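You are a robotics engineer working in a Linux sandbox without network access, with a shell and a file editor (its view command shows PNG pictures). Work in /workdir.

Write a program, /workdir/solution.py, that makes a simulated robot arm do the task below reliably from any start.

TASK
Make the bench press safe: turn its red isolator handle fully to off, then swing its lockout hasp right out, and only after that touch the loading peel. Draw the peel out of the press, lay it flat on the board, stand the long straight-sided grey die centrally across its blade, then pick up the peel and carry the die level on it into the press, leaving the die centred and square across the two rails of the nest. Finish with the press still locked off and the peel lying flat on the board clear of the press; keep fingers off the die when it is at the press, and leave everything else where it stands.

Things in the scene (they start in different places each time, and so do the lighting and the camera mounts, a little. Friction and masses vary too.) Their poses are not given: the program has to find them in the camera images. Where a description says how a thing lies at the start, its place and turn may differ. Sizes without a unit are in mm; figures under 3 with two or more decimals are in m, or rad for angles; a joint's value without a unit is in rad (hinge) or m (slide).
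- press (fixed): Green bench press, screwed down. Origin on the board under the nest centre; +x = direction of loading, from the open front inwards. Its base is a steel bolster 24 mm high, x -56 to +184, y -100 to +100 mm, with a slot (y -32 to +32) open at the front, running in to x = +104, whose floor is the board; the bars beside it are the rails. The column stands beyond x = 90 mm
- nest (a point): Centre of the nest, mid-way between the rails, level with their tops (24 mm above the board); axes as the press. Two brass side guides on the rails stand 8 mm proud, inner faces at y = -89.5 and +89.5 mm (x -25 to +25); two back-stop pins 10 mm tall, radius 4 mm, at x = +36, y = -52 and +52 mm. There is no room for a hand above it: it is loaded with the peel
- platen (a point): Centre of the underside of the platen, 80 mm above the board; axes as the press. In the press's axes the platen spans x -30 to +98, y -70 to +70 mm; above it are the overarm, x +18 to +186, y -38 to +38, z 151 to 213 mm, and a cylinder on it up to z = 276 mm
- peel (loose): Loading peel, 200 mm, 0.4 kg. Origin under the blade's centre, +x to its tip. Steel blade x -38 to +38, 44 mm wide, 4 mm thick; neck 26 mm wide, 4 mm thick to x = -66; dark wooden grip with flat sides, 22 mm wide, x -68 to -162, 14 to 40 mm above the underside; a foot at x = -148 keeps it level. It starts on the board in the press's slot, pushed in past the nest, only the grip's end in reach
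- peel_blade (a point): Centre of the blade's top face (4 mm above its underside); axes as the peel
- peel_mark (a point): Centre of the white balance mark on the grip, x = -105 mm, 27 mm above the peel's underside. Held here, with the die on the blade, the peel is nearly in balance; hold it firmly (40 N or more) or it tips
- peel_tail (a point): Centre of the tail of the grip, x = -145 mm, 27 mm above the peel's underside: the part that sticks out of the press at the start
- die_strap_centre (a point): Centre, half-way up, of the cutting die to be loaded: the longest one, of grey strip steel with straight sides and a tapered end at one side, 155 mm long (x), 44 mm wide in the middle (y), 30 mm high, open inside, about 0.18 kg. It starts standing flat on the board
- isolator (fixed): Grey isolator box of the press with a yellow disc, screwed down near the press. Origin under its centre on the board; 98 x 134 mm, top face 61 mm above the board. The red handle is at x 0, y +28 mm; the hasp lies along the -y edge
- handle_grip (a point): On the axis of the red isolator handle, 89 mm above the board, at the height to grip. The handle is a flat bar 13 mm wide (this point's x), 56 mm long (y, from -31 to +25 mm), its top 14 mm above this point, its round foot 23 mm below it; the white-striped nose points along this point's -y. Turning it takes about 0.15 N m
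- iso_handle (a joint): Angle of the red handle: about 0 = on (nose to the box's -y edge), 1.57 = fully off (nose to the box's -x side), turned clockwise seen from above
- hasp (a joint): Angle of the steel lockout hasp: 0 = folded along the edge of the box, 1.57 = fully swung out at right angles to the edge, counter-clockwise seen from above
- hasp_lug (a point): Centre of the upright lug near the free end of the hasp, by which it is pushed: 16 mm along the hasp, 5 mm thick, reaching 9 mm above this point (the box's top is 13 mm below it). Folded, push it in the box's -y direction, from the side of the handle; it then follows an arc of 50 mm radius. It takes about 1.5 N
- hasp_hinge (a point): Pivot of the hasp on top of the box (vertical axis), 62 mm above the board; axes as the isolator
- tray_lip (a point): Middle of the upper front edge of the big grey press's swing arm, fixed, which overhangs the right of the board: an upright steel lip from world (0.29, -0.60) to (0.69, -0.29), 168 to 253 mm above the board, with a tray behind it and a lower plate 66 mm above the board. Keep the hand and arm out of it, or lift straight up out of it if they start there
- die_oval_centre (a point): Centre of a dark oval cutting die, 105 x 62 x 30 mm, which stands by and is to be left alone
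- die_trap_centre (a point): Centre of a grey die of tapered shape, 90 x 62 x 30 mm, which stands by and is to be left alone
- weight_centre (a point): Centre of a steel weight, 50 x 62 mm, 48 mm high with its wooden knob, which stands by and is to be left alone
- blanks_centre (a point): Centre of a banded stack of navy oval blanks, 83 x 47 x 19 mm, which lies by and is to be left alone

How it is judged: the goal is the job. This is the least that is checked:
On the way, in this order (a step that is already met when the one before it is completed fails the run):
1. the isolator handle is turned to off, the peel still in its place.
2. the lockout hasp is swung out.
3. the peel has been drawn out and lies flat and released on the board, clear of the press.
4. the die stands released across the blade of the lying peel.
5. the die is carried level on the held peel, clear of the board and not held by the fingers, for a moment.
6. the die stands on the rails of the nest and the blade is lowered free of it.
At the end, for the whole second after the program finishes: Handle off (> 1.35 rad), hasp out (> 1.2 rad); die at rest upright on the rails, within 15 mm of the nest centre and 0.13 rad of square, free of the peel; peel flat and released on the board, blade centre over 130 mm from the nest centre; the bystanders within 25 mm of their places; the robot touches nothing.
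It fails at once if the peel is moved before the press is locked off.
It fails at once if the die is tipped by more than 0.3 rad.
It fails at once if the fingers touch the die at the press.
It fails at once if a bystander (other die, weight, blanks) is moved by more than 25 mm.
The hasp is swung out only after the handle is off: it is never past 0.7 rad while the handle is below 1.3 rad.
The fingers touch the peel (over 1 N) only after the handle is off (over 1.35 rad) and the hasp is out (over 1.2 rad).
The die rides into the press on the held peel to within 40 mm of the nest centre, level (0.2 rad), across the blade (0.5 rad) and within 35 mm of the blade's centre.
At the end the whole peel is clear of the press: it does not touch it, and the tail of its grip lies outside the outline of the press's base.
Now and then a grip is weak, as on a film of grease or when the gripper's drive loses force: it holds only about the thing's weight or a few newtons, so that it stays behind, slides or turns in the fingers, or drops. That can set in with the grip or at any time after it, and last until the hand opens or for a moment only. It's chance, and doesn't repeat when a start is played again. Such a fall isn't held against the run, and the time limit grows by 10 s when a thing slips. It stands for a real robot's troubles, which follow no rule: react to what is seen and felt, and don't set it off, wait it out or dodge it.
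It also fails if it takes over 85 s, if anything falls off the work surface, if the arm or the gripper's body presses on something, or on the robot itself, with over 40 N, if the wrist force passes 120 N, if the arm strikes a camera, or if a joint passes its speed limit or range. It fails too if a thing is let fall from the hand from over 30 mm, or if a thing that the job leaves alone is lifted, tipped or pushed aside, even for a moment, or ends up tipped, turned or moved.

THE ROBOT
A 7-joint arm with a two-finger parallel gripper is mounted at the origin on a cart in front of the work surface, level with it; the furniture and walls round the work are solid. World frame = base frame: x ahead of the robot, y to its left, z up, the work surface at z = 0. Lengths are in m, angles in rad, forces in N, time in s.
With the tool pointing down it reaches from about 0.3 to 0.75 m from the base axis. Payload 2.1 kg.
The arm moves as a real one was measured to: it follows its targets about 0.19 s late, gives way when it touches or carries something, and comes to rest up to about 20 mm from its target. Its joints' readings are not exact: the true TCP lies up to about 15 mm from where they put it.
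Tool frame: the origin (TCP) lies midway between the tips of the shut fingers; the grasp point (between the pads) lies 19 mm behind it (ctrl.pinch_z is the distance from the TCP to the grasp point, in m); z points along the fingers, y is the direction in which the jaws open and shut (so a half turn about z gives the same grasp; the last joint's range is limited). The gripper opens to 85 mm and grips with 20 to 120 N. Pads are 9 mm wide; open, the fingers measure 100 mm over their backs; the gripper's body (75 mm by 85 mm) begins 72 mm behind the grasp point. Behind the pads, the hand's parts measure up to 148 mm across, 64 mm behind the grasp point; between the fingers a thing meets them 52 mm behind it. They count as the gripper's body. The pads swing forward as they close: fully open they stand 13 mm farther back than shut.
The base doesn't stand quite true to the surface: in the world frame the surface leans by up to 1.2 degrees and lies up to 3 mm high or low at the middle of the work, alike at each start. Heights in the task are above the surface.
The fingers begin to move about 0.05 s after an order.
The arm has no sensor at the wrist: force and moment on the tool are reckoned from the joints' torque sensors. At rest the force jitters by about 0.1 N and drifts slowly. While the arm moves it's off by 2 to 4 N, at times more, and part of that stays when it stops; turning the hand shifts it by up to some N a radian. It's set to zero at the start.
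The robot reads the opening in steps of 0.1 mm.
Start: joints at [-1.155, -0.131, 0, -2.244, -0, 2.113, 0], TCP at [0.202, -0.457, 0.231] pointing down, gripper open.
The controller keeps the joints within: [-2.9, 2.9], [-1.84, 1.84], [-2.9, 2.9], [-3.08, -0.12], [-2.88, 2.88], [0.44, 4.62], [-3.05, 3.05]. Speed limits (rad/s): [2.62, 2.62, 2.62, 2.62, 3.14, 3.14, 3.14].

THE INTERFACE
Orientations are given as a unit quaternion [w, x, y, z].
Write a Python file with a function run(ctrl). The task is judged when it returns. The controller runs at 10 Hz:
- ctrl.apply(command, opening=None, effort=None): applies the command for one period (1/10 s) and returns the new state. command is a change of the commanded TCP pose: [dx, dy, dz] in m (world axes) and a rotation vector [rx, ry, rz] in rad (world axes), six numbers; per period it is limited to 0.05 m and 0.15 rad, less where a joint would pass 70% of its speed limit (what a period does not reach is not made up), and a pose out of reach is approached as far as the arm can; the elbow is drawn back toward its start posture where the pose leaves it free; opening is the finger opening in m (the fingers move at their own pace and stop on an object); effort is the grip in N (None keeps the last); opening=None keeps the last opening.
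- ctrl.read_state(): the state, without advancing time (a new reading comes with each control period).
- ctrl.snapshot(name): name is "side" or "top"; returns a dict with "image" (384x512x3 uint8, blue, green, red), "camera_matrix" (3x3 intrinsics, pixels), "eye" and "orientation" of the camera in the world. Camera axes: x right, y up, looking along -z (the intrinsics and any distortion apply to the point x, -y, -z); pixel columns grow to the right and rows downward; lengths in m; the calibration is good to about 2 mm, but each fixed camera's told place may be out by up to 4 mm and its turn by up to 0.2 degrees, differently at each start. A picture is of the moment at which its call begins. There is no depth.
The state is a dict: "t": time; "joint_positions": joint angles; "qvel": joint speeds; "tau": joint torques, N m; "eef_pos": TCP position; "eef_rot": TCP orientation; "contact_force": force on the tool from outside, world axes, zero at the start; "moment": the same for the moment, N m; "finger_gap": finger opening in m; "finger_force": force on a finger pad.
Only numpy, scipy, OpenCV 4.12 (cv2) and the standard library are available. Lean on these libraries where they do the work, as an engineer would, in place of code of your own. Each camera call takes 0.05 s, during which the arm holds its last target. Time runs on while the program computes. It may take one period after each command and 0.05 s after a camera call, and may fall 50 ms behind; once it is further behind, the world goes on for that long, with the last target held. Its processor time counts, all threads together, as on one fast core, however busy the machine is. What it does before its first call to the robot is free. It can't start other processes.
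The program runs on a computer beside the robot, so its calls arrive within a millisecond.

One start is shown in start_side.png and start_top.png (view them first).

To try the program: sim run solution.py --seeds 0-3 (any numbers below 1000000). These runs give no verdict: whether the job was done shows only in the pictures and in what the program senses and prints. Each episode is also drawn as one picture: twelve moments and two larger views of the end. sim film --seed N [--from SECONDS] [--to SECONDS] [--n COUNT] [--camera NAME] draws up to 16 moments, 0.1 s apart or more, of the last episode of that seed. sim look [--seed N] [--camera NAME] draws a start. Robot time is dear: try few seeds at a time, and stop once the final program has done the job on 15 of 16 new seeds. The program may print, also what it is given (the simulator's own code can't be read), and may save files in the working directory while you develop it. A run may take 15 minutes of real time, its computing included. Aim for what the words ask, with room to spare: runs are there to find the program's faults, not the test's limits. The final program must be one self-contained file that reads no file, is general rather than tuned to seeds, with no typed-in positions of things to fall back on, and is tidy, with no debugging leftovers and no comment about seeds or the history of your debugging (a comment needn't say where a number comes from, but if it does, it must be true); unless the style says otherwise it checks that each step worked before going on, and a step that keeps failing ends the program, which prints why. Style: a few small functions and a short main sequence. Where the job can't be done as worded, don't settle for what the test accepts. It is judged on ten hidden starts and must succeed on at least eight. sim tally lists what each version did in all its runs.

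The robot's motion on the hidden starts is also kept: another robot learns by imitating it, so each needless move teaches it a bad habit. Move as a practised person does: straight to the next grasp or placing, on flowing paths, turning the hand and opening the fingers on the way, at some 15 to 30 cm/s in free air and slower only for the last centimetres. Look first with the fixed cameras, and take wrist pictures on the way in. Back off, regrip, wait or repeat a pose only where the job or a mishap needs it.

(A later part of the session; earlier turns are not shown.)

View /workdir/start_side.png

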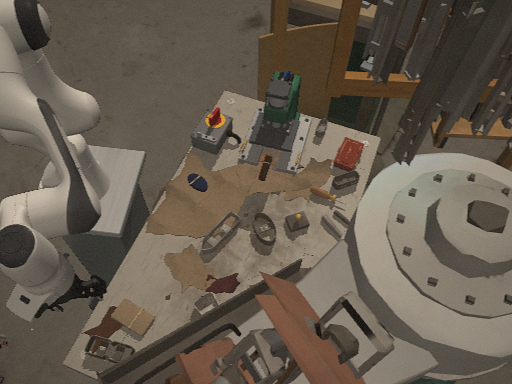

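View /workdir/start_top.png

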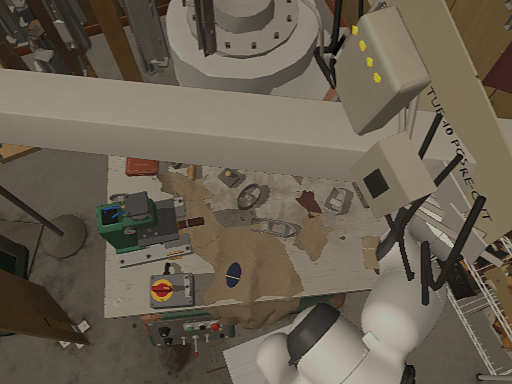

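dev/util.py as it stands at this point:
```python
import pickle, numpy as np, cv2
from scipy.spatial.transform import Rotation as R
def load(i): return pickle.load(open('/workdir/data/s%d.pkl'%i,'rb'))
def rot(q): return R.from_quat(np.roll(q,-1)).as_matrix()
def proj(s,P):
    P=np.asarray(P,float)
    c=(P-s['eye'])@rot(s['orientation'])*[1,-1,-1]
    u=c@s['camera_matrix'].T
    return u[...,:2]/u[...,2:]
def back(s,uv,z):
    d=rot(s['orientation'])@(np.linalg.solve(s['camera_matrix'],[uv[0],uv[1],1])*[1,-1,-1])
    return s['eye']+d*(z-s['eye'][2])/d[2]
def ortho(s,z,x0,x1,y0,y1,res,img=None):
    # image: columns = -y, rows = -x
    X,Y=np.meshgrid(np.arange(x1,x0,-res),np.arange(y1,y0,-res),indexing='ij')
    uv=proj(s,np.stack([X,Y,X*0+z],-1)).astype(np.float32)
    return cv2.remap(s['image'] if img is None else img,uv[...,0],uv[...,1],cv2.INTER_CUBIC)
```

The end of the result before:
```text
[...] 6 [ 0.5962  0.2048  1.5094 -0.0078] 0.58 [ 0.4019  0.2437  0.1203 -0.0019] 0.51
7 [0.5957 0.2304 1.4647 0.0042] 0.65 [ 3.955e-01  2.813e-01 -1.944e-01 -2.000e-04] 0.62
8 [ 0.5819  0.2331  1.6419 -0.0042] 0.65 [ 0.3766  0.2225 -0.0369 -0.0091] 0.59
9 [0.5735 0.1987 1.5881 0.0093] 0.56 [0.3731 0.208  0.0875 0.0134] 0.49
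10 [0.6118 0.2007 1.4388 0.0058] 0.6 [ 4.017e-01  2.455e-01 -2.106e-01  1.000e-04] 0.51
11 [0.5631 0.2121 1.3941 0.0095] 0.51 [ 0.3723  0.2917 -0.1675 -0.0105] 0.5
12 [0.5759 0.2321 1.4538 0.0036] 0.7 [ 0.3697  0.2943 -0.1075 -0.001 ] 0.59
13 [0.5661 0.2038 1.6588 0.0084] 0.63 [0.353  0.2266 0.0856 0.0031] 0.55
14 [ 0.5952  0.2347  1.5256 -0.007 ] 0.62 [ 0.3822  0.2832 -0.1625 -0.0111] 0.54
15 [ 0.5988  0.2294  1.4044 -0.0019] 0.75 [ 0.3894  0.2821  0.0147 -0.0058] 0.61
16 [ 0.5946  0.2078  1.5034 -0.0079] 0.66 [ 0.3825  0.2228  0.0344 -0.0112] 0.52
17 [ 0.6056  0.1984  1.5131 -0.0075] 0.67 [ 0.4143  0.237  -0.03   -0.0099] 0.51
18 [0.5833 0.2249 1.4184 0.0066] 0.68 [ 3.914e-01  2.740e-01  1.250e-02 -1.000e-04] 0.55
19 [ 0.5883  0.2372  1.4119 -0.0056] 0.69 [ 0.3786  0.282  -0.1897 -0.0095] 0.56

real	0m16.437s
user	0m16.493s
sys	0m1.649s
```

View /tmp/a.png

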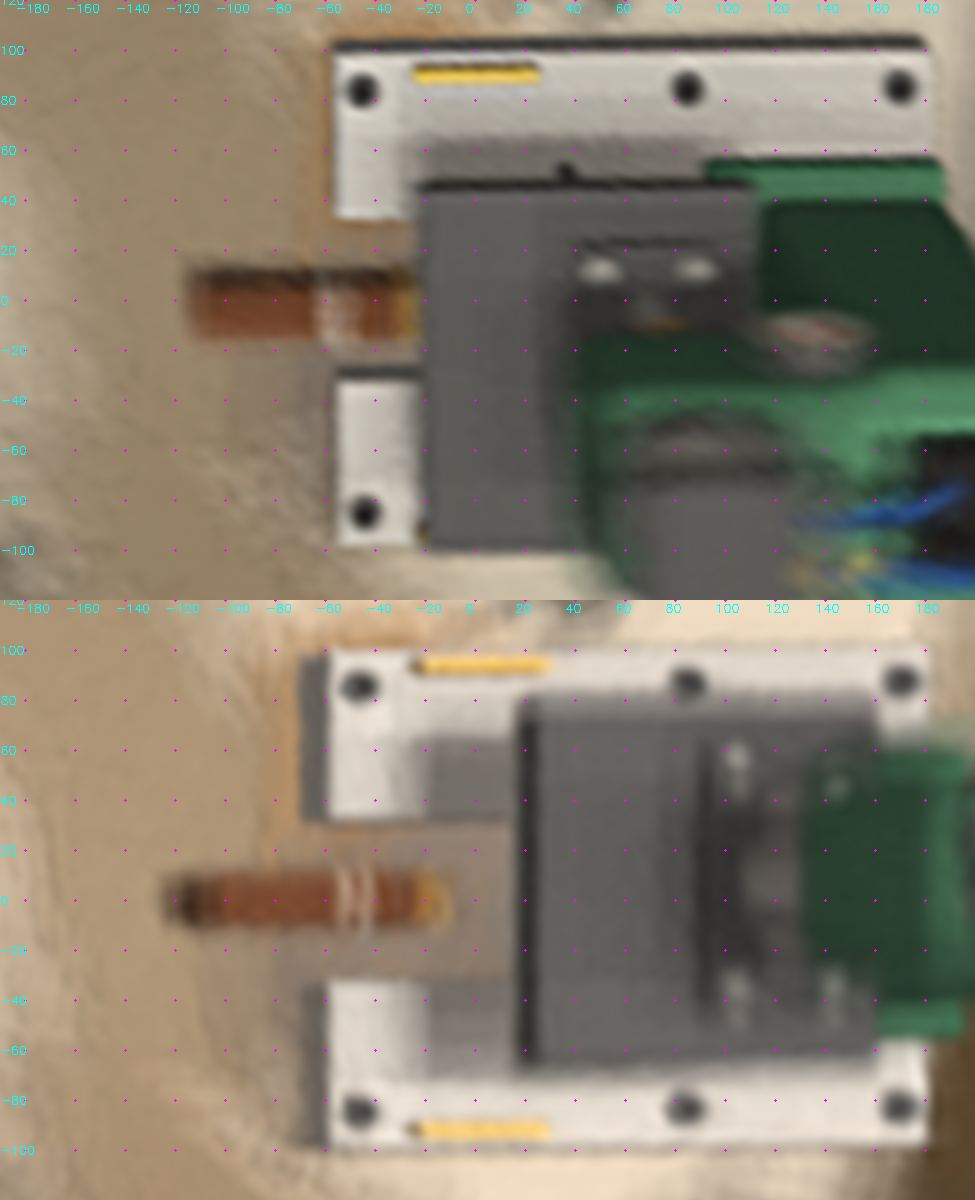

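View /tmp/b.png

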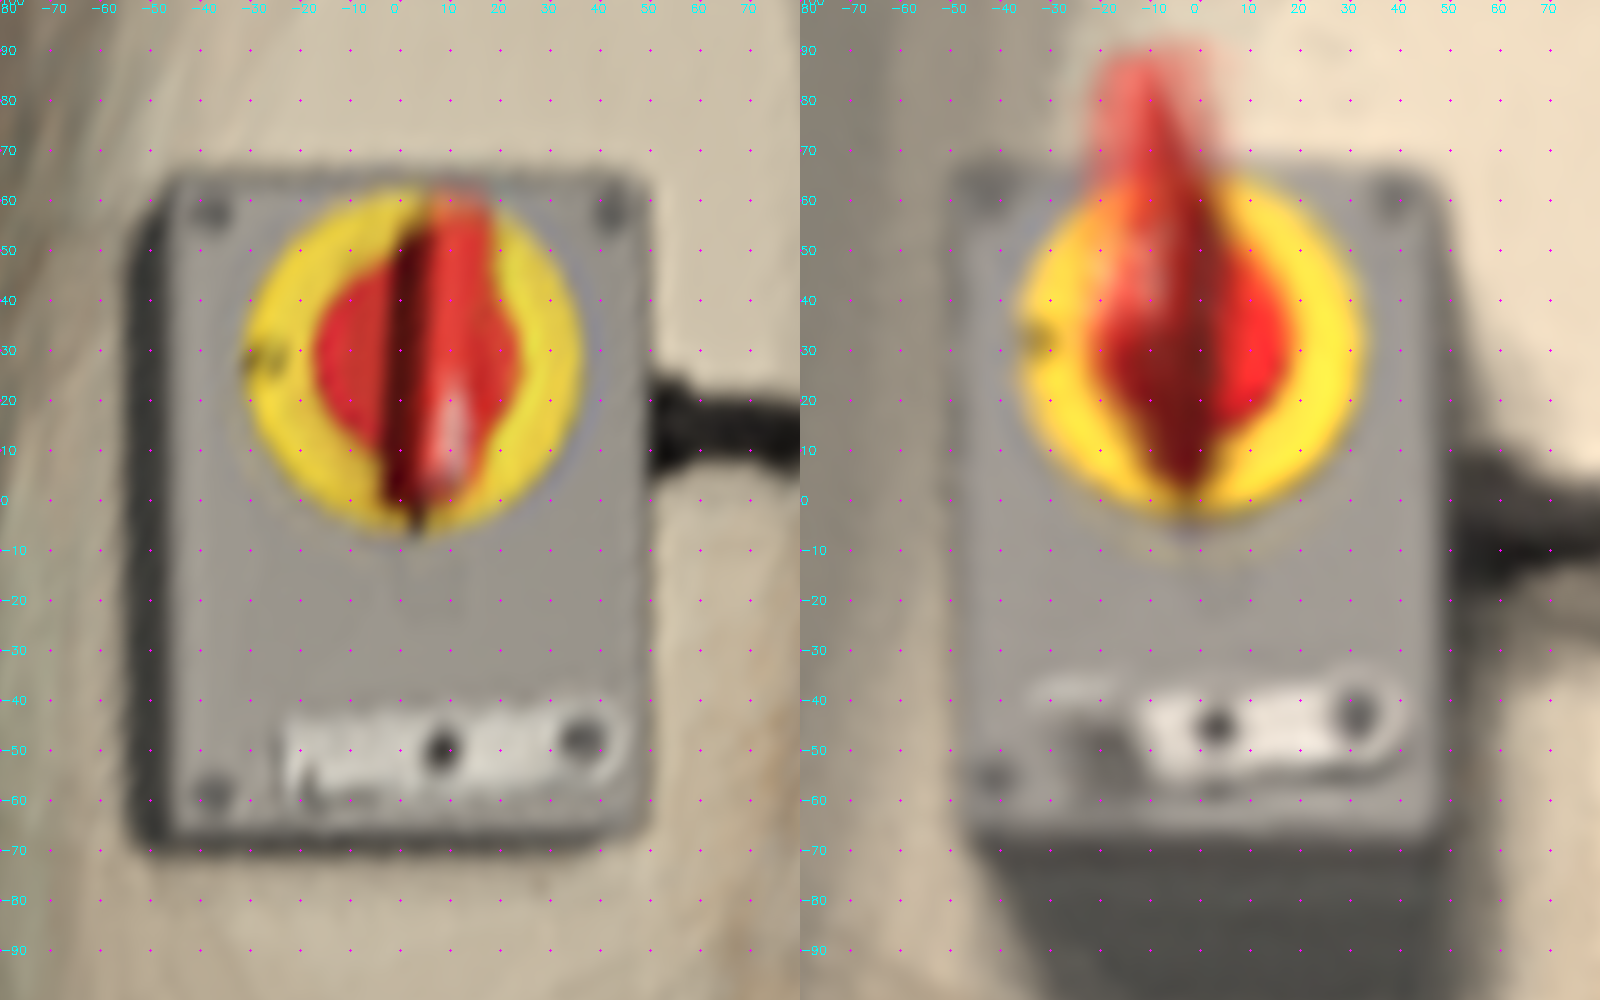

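```bash
cd /workdir; cat > dev/ex1.py <<'E'
import pickle, numpy as np
from scipy.spatial.transform import Rotation as R
def run(ctrl):
    log=[];pics=[]
    cur=np.array([0.202,-0.457,0.231,-1.155])
    def go(p,T,op=None,hold=10,pic=True):
        nonlocal cur
        a=cur.copy();p=np.array(p);n=int(T*10)
        for k in range(1,n+hold+1):
            u=min(k/n,1);q=a+(p-a)*(10*u**3-15*u**4+6*u**5);d=q-cur;cur=q
            s=ctrl.apply([*d[:3],0,0,d[3]],opening=op);log.append((cur.copy(),s))
        if pic:
            pics.append((ctrl.read_state(),ctrl.snapshot('side'),ctrl.snapshot('top')))
    pics.append((ctrl.read_state(),ctrl.snapshot('side'),ctrl.snapshot('top')))
    go([.42,-.1,.2,0],2.2)
    go([.39,.28,.15,1.3],2.2,.05)
    go([.39,.28,.15,0],1.6,0)
    go([.37,.21,.12,0],1,0)
    go([.59,.09,.09,1.45],1.8,.05)
    go([.59,.09,.07,1.45],.5,.022)
    go([.595,.09,.07,1.45],.5,.022,pic=False)
    go([.595,.085,.07,1.45],.5,.022,pic=False)
    go([.55,-.05,.07,1.45],1.2,.022)
    go([.52,-.2,.08,0],1.8,.07)
    go([.52,-.05,.08,-1.57],1.8,.085)
    pickle.dump((log,pics),open('/workdir/data/ex1.pkl','wb'))
E
sim run dev/ex1.py --seeds 0; cat > dev/a1.py <<'E'
from util import *
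np.set_printoptions(suppress=True,linewidth=200,precision=1)
log,pics=pickle.load(open('/workdir/data/ex1.pkl','rb'))
for c,s in log[::2]:
    M=rot(s['eef_rot']);D=R.from_euler('z',c[3]).as_matrix()@np.diag([1,-1,-1])
    print('%.1f'%s['t'],c[:3]*1000,(s['eef_pos']-c[:3])*1000,np.degrees(R.from_matrix(M@D.T).as_rotvec()),s['contact_force'],'%.1f'%(s['finger_gap']*1000))
ims=[]
for s,a,b in pics:
    row=[]
    for v in(a,b):
        u=proj(v,s['eef_pos']+[0,0,.06]);im=cv2.resize(cv2.getRectSubPix(v['image'],(100,100),tuple(u)),None,fx=4,fy=4,interpolation=cv2.INTER_CUBIC)
        im=cv2.convertScaleAbs(im,alpha=1.5)
        p=(proj(v,s['eef_pos'])-u)*4+199.5;cv2.circle(im,tuple(p.round().astype(int)),3,(0,255,0),-1);row.append(im)
    ims.append(np.hstack(row))
cv2.imwrite('/tmp/a.png',np.vstack([np.hstack(ims[j:j+2]) for j in range(0,10,2)]))
E
cd dev; python3 a1.py
```

View /tmp/a.png

```text
seed 0: ran (28.4 s)
  peaks (forces smoothed over 0.04 s; joint_speed as a share of its limit): {'wrist_N': 0.98, 'joint_speed': 0.6}
seed 0 drawn, picture: /workdir/pics/film_21_0.png
1 run
0.2 [ 202.2 -456.7  231. ] [-1.   1.  -4.9] [ 0.6  0.3 -0.1] [-0.2 -0.1 -0.2] 85.4
0.4 [ 206.5 -449.7  230.4] [-5.2 -6.  -4.3] [ 0.6  0.3 -1.3] [-0.2 -0.5  0.4] 85.4
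0.6 [ 219.7 -428.1  228.5] [-13.6 -22.7  -5. ] [ 0.8  0.5 -4.4] [-1.7 -1.7 -0.6] 85.4
0.8 [ 243.  -389.9  225.2] [-21.1 -40.6  -6.5] [ 1.3  1.1 -7.3] [-2.3 -1.2 -0.4] 85.4
1.0 [ 274.7 -338.   220.7] [-26.9 -53.8  -4.8] [ 1.4  1.8 -9.6] [-3.6 -1.4 -0.8] 85.4
1.2 [ 311.  -278.5  215.5] [-28.7 -58.7  -2.3] [  1.4   2.1 -10.9] [-2.8 -0.8 -0.9] 85.4
1.4 [ 347.3 -219.   210.3] [-28.4 -55.7  -1.2] [  1.1   2.2 -11. ] [-4.9  0.4 -0.6] 85.4
1.6 [ 379.  -167.1  205.8] [-26.5 -46.6  -1.4] [ 0.5  2.1 -9.8] [-5.3 -0.2 -1.4] 85.4
1.8 [ 402.3 -128.9  202.5] [-22.9 -33.8  -1.3] [-0.   1.9 -7.6] [-6.2 -3.2 -0.9] 85.4
2.0 [ 415.5 -107.3  200.6] [-18.9 -19.3  -1.1] [-0.5  1.6 -4.8] [-7.8 -2.  -1.7] 85.4
2.2 [ 419.8 -100.3  200. ] [-14.4  -6.3  -4.1] [-0.5  1.4 -2.4] [-8.1 -2.  -0.3] 85.4
2.4 [ 420. -100.  200.] [-10.3   0.7  -5.8] [-0.3  1.4 -1.1] [-8.2 -3.  -1.7] 85.4
2.6 [ 420. -100.  200.] [-9.3  1.7 -5.9] [ 0.   1.3 -1. ] [-7.6 -3.6 -1. ] 85.4
2.8 [ 420. -100.  200.] [-9.   2.2 -5.7] [ 0.3  1.2 -1. ] [-7.6 -3.8 -1.2] 85.4
3.0 [ 420. -100.  200.] [-8.7  3.1 -5.5] [ 0.6  1.1 -0.9] [-7.  -3.7 -1. ] 85.4
3.2 [ 420. -100.  200.] [-8.7  3.1 -5.5] [ 0.6  1.1 -0.7] [-6.6 -3.8 -1.2] 85.4
3.5 [420.  -99.7 200. ] [-8.7  2.7 -5.5] [ 0.7  1.1 -0.5] [-7.4 -3.3 -0.7] 79.5
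3.7 [419.4 -92.2 199. ] [-7.9 -3.9 -4.5] [ 0.7  1.1 -1.8] [-7.8 -3.6 -1.2] 50.6
3.9 [417.6 -69.2 195.9] [ -4.3 -18.6  -1.5] [ 0.7  1.2 -4.9] [-7.7 -4.7 -0.6] 50.0
4.1 [414.4 -28.6 190.6] [  0.5 -36.    1.1] [ 0.6  1.5 -8.3] [-7.5 -5.7 -0.2] 50.0
4.3 [410.   26.6 183.3] [  3.9 -51.7   0.8] [  0.1   2.  -10.9] [-6.8 -6.  -2. ] 50.0
4.5 [405.  90. 175.] [  5.  -59.5   1.3] [ -0.6   1.9 -12.4] [-8.  -7.7 -0.6] 50.0
4.7 [400.  153.4 166.7] [  2.3 -59.9   5. ] [ -1.1   1.2 -12.5] [-8.  -7.4  1.2] 50.0
4.9 [395.6 208.6 159.4] [ -3.8 -55.6   4.5] [ -1.3   0.5 -11.2] [-8.3 -9.1 -0.6] 50.0
5.1 [392.4 249.2 154.1] [ -8.5 -43.1   2.7] [-0.8  0.5 -9. ] [-9.1 -9.6 -0.5] 50.0
5.3 [390.6 272.2 151. ] [ -9.9 -27.5   0.3] [-0.4  0.7 -6. ] [-6.  -9.2 -1.6] 50.0
5.5 [390.  279.7 150. ] [-10.  -12.9  -3. ] [-0.4  1.  -3.1] [ -6.9 -11.1  -1.2] 50.0
5.7 [390. 280. 150.] [-9.8 -4.9 -5. ] [-0.4  1.2 -1.5] [ -7.1 -12.   -1. ] 50.0
5.9 [390. 280. 150.] [-8.4 -4.8 -5.2] [-0.4  1.2 -1.2] [ -7.1 -11.1  -0.4] 50.0
6.1 [390. 280. 150.] [-7.9 -5.2 -4.9] [-0.3  1.2 -1.2] [-7.2 -9.9 -1.1] 50.0
6.3 [390. 280. 150.] [-8.  -5.  -4.7] [-0.3  1.2 -1.1] [ -6.9 -10.3  -1.3] 50.0
6.5 [390. 280. 150.] [-8.  -4.9 -4.7] [-0.3  1.2 -1. ] [ -6.7 -10.2  -1. ] 50.0
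6.8 [390. 280. 150.] [-8.  -5.  -4.7] [-0.3  1.2 -0.7] [-7.1 -9.8 -1.1] 44.1
7.0 [390. 280. 150.] [-7.8 -5.2 -4.7] [-0.2  1.2  2.7] [-7.7 -9.5 -1.4] 14.0
7.2 [390. 280. 150.] [-7.3 -6.1 -4.7] [-0.1  1.3  8.8] [-7.1 -7.8 -0.8] 0.0
7.4 [390. 280. 150.] [-7.3 -5.9 -4.8] [ 0.   1.3 14.2] [-7.9 -9.3 -0.3] 0.0
7.6 [390. 280. 150.] [-7.6 -5.6 -4.8] [ 0.   1.3 16.7] [-7.3 -7.1 -1. ] 0.0
7.8 [390. 280. 150.] [-7.7 -5.5 -4.8] [ 0.   1.3 15.5] [-8.6 -5.5 -0.4] 0.0
8.0 [390. 280. 150.] [-7.8 -5.4 -4.8] [-0.   1.3 10.8] [-8.7 -3.7  0.2] 0.0
8.2 [390. 280. 150.] [-7.8 -5.4 -4.8] [-0.1  1.3  5. ] [-7.9 -3.4  0.1] 0.0
8.4 [390. 280. 150.] [-7.8 -5.4 -4.8] [-0.1  1.3  1.4] [-8.7 -2.9  0.4] 0.0
8.6 [390. 280. 150.] [-7.7 -5.5 -4.9] [-0.1  1.3  0.6] [-7.6 -2.8 -0.1] 0.0
8.8 [390. 280. 150.] [-7.7 -5.5 -4.8] [-0.1  1.3  0.4] [-7.6 -2.6 -0.1] 0.0
9.0 [390. 280. 150.] [-7.7 -5.5 -4.9] [-0.1  1.3  0.4] [-7.8 -2.6 -0. ] 0.0
9.2 [390. 280. 150.] [-7.7 -5.5 -4.8] [-0.1  1.3  0.4] [-7.9 -2.8 -0. ] 0.0
9.5 [389.8 279.4 149.7] [-7.6 -4.8 -4.6] [-0.1  1.4  0.4] [-7.8 -2.8 -0.2] 0.0
9.7 [386.7 268.6 145.1] [-4.1  5.2 -0.1] [-0.1  1.4  0.3] [-8.  -3.3 -0.2] 0.0
9.9 [380. 245. 135.] [ 3.3 20.4  5.4] [-0.3  1.6 -0.4] [-7.5 -1.   2.1] 0.0
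10.1 [373.3 221.4 124.9] [ 6.3 23.8  0.8] [-0.6  2.  -1. ] [-5.8 -0.1  2.3] 0.0
10.3 [370.2 210.6 120.3] [ 2.6 13.1 -6. ] [-0.7  2.2 -1. ] [-5.9 -1.4  0.4] 0.0
10.5 [370. 210. 120.] [-2.   3.3 -8.9] [-0.6  2.1 -1. ] [-6.6 -0.1 -0.6] 0.0
10.7 [370. 210. 120.] [-3.3  2.1 -7.9] [-0.6  1.9 -1. ] [-5.7 -1.  -0.2] 0.0
10.9 [370. 210. 120.] [-3.2  2.1 -7.5] [-0.5  1.9 -1. ] [-6.4 -0.8  0.2] 0.0
11.1 [370. 210. 120.] [-3.3  2.  -7.6] [-0.6  1.9 -1. ] [-6.6 -1.1 -0.2] 0.0
11.3 [370. 210. 120.] [-3.1  1.8 -7.6] [-0.6  1.9 -1. ] [-7.3 -1.1 -0.5] 0.0
11.6 [370.3 209.8 120. ] [-3.3  1.6 -7.5] [-0.6  1.9 -1.1] [-7.5 -0.8 -0.8] 5.9
11.8 [377.8 205.7 118.9] [-10.    4.8  -6.4] [-0.6  1.8 -3.4] [-6.6 -0.5 -1. ] 35.9
12.0 [399.7 193.8 116. ] [-26.4  10.8  -3. ] [-0.5  1.4 -8.2] [-8.6 -1.8 -1.5] 50.0
12.2 [435.7 174.2 111. ] [-45.5  17.    2.7] [ -0.2   1.  -13.3] [-10.2  -1.6   0.6] 50.0
12.4 [480. 150. 105.] [-55.9  20.9   7.1] [  0.1   0.8 -16.7] [-10.7  -3.5  -1.8] 50.0
12.6 [524.3 125.8  99. ] [-55.2  18.5   8. ] [ -0.2   0.2 -17.1] [-9.2 -5.7 -0. ] 50.0
12.8 [560.3 106.2  94. ] [-44.7  12.5   5.4] [ -0.5  -0.5 -14.4] [-8.1 -7.1 -0.6] 50.0
13.0 [582.2  94.3  91.1] [-29.6   3.    0.7] [-0.9 -0.7 -9.7] [-7.  -8.4  0.7] 50.0
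13.2 [589.7  90.2  90. ] [-14.4  -4.3  -3.7] [-1.  -0.5 -4.5] [ -7.5 -10.9  -0. ] 50.0
13.4 [590.  90.  90.] [-5.5 -5.8 -6.2] [-1.  -0.3 -1.4] [ -9.4 -10.3   0. ] 50.0
13.6 [590.  90.  90.] [-4.  -3.8 -6.3] [-0.9 -0.3 -0.7] [ -7.8 -11.4  -0.1] 50.0
13.8 [590.  90.  90.] [-3.9 -2.8 -6. ] [-0.8 -0.2 -0.6] [ -6.8 -12.1  -0.9] 50.0
14.0 [590.  90.  90.] [-4.  -2.7 -6.1] [-0.7 -0.2 -0.7] [ -7.1 -11.6  -0.6] 50.0
14.2 [590.  90.  90.] [-4.  -2.6 -6.1] [-0.6 -0.2 -0.7] [ -7.2 -11.6  -0.6] 50.0
14.5 [590.   90.   88.8] [-4.  -2.2 -5. ] [-0.5 -0.2 -0.7] [ -7.2 -11.9  -0.4] 44.1
14.7 [590.   90.   76.3] [-4.6 -2.1  6.1] [-0.5 -0.1 -0.7] [ -6.5 -11.4  -0.3] 22.0
14.9 [590.  90.  70.] [-8.3 -2.5  3.3] [-0.6  0.8 -0.7] [ -5.4 -11.1   0.8] 22.0
15.1 [590.  90.  70.] [-10.   -2.8  -4.9] [-0.7  1.2 -0.7] [ -6.7 -10.7   1.6] 22.0
15.3 [590.  90.  70.] [-9.5 -2.5 -5.4] [-0.6  1.2 -0.7] [ -6.9 -12.    1.1] 22.0
15.5 [590.  90.  70.] [-8.8 -2.3 -4.9] [-0.5  1.1 -0.7] [ -7.7 -12.   -0. ] 22.0
15.7 [590.  90.  70.] [-8.8 -2.1 -4.9] [-0.5  1.1 -0.7] [ -7.  -11.8  -0.1] 22.0
15.9 [590.  90.  70.] [-8.9 -1.9 -4.9] [-0.4  1.2 -0.7] [ -7.1 -11.6  -0.4] 22.0
16.2 [591.6  90.   70. ] [-10.4  -1.8  -4.9] [-0.4  1.2 -0.7] [ -7.  -11.4  -0.4] 22.0
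16.4 [594.7  90.   70. ] [-12.   -1.7  -4.1] [-0.3  1.  -0.7] [ -8.5 -11.5  -0.7] 22.0
16.6 [595.  90.  70.] [-9.5 -1.6 -3.8] [-0.3  0.9 -0.8] [ -6.9 -10.3  -0.8] 22.0
16.8 [595.  90.  70.] [-8.5 -1.4 -4.3] [-0.3  0.9 -0.8] [ -7.5 -10.2  -1.5] 22.0
17.0 [595.  90.  70.] [-8.5 -1.2 -4.5] [-0.2  0.9 -0.8] [ -7.2 -11.   -1.1] 22.0
17.2 [595.  90.  70.] [-8.4 -1.1 -4.5] [-0.2  0.9 -0.8] [ -7.2 -10.9  -0.9] 22.0
17.4 [595.  90.  70.] [-8.4 -1.1 -4.5] [-0.2  0.9 -0.8] [ -7.4 -11.2  -0.9] 22.0
17.6 [595.   89.7  70. ] [-8.4 -0.7 -4.4] [-0.1  0.9 -0.8] [ -7.5 -11.8  -1.7] 22.0
17.8 [595.   86.6  70. ] [-8.4  2.  -4.5] [-0.1  0.9 -0.8] [ -7.8 -10.3  -1.1] 22.0
18.0 [595.  85.  70.] [-8.   1.  -4.5] [-0.1  0.9 -1. ] [-6.4 -9.7  0.1] 22.0
18.2 [595.  85.  70.] [-7.7 -1.1 -4.5] [-0.1  0.9 -1. ] [-6.  -9.4 -0.8] 22.0
18.4 [595.  85.  70.] [-7.7 -0.7 -4.5] [-0.1  0.9 -1. ] [ -5.7 -10.5  -0.7] 22.0
18.6 [595.  85.  70.] [-7.8 -0.4 -4.5] [-0.1  0.9 -0.9] [ -5.7 -10.9   0.2] 22.0
18.8 [595.  85.  70.] [-7.8 -0.3 -4.5] [-0.1  0.9 -0.9] [ -5.9 -10.7  -0.4] 22.0
19.0 [595.  85.  70.] [-7.8 -0.4 -4.5] [-0.   0.9 -1. ] [ -5.8 -11.1  -0.2] 22.0
19.2 [593.4  80.2  70. ] [-6.2  4.3 -4.5] [-0.   0.9 -1. ] [ -5.7 -10.5  -0.2] 22.0
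19.4 [585.6  56.7  70. ] [ 2.3 22.6 -4.5] [-0.   0.9 -0.9] [-6.9 -9.5 -1.1] 22.0
19.6 [572.5  17.5  70. ] [12.8 38.9 -8.5] [-0.   1.3 -0.9] [-5.4 -7.7 -0.7] 22.0
19.8 [559.4 -21.7  70. ] [ 16.5  35.6 -12.5] [-0.2  1.6 -0.9] [-5.  -9.  -0.6] 22.0
20.0 [551.6 -45.2  70. ] [ 11.5  17.4 -11.7] [-0.4  1.7 -0.9] [-6.  -8.8 -0.9] 22.0
20.2 [550. -50.  70.] [  3.6   0.2 -10.1] [-0.4  1.6 -0.9] [ -5.6 -10.1  -0.8] 22.0
20.4 [550. -50.  70.] [ 0.5 -2.4 -9.4] [-0.3  1.6 -0.8] [ -5.2 -11.2  -0.7] 22.0
20.6 [550. -50.  70.] [ 0.1 -2.3 -9.5] [-0.3  1.6 -0.8] [ -3.9 -11.1  -1.1] 22.0
20.8 [550. -50.  70.] [ 0.1 -2.  -9.6] [-0.3  1.6 -0.7] [ -4.3 -11.   -0.9] 22.0
21.0 [550. -50.  70.] [ 0.2 -1.3 -9.6] [-0.3  1.6 -0.7] [ -5.1 -11.2  -0.7] 22.0
21.2 [550. -50.  70.] [ 0.2 -0.8 -9.6] [-0.3  1.6 -0.6] [ -5.5 -11.3  -0.3] 22.0
21.5 [549.7 -51.7  70.1] [ 0.6  0.9 -9.7] [-0.2  1.6  0.3] [ -5.5 -10.5  -0.4] 43.0
21.7 [547.7 -61.5  70.8] [  2.1   7.8 -10.4] [-0.1  1.6  5.1] [-5.9 -9.6 -0.9] 69.8
21.9 [543.7 -81.5  72.1] [  4.4  17.7 -11.3] [-0.1  1.6 10.8] [-6.1 -8.2 -0.2] 70.0
22.1 [ 538.1 -109.5   74. ] [  6.1  23.6 -11.8] [-0.2  1.6 15.4] [-7.5 -8.1 -0.4] 70.0
22.3 [ 531.9 -140.5   76. ] [  6.8  24.5 -11.9] [-0.3  1.5 17.4] [-6.2 -6.6 -0.2] 70.0
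22.5 [ 526.3 -168.5   77.9] [  5.6  20.7 -11.8] [-0.4  1.4 16.3] [-6.9 -4.5 -0.5] 70.0
22.7 [ 522.3 -188.5   79.2] [  2.1  13.6 -11.8] [-0.5  1.2 12.5] [-6.3 -3.  -1.6] 70.0
22.9 [ 520.3 -198.3   79.9] [ -1.9   5.4 -11.7] [-0.5  1.2  7.3] [-6.8 -1.6 -0.1] 70.0
23.1 [ 520. -200.   80.] [ -3.9  -0.9 -11.4] [-0.6  1.1  2.9] [-6.8 -2.  -0.1] 70.0
23.3 [ 520. -200.   80.] [ -4.3  -2.9 -11.2] [-0.6  1.   1.3] [-7.7  0.1 -0.6] 70.0
23.5 [ 520. -200.   80.] [ -3.9  -1.8 -11.5] [-0.4  1.   1. ] [-7.7 -0.9 -0.4] 70.0
23.7 [ 520. -200.   80.] [ -3.5  -0.9 -11.7] [-0.2  0.9  0.8] [-8.1 -3.1  0.1] 70.0
23.9 [ 520. -200.   80.] [ -3.1  -0.3 -11.8] [0.  0.8 0.7] [-7.8 -3.1 -0.9] 70.0
24.1 [ 520. -200.   80.] [ -2.8   0.4 -11.8] [0.2 0.8 0.6] [-7.1 -3.4 -1.7] 70.0
24.4 [ 520.  -198.3   80. ] [ -2.6  -0.7 -11.9] [0.4 0.7 1.5] [-6.9 -4.3 -0.5] 85.0
24.6 [ 520.  -188.5   80. ] [ -1.6  -8.1 -11.7] [0.6 0.6 5.5] [-7.8 -2.3 -0. ] 85.0
24.8 [ 520.  -168.5   80. ] [  1.5 -20.3 -11.2] [ 0.7  0.5 11.1] [-7.1 -2.4 -0. ] 85.0
25.0 [ 520.  -140.5   80. ] [  3.5 -29.5 -11.2] [ 0.8  0.6 15.9] [-5.1 -3.3 -0.7] 85.0
25.2 [ 520.  -109.5   80. ] [  3.7 -29.6 -11.2] [ 1.   1.  18.7] [-5.7 -1.1 -0.3] 85.0
25.4 [520.  -81.5  80. ] [  2.8 -24.7 -10.5] [ 1.1  1.3 18.7] [-1.6 -1.6 -0.3] 85.0
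25.6 [520.  -61.5  80. ] [  1.7 -17.2 -10. ] [ 0.9  1.5 14.9] [ 0.3 -1.2 -0.6] 85.0
25.8 [520.  -51.7  80. ] [ 0.7 -8.3 -9.8] [0.8 1.6 9.2] [ 0.7 -1.1 -1.4] 85.0
26.0 [520. -50.  80.] [ 0.  -1.8 -9.7] [0.7 1.6 4.4] [ 1.8 -1.4  1.1] 85.0
26.2 [520. -50.  80.] [-0.3 -0.8 -9.6] [0.6 1.6 2.7] [ 1.6 -3.  -0.8] 85.0
26.4 [520. -50.  80.] [-0.2 -0.1 -9.7] [0.6 1.6 2.4] [ 0.8 -3.  -1.2] 85.0
26.6 [520. -50.  80.] [-0.2  0.8 -9.7] [0.6 1.6 2.3] [ 0.6 -3.4 -1.1] 85.0
26.8 [520. -50.  80.] [-0.2  0.7 -9.7] [0.6 1.6 2.3] [ 1.  -3.6 -1.2] 85.0
27.0 [520. -50.  80.] [-0.2  0.6 -9.7] [0.6 1.6 2.3] [ 0.7 -3.2 -1.1] 85.0
```

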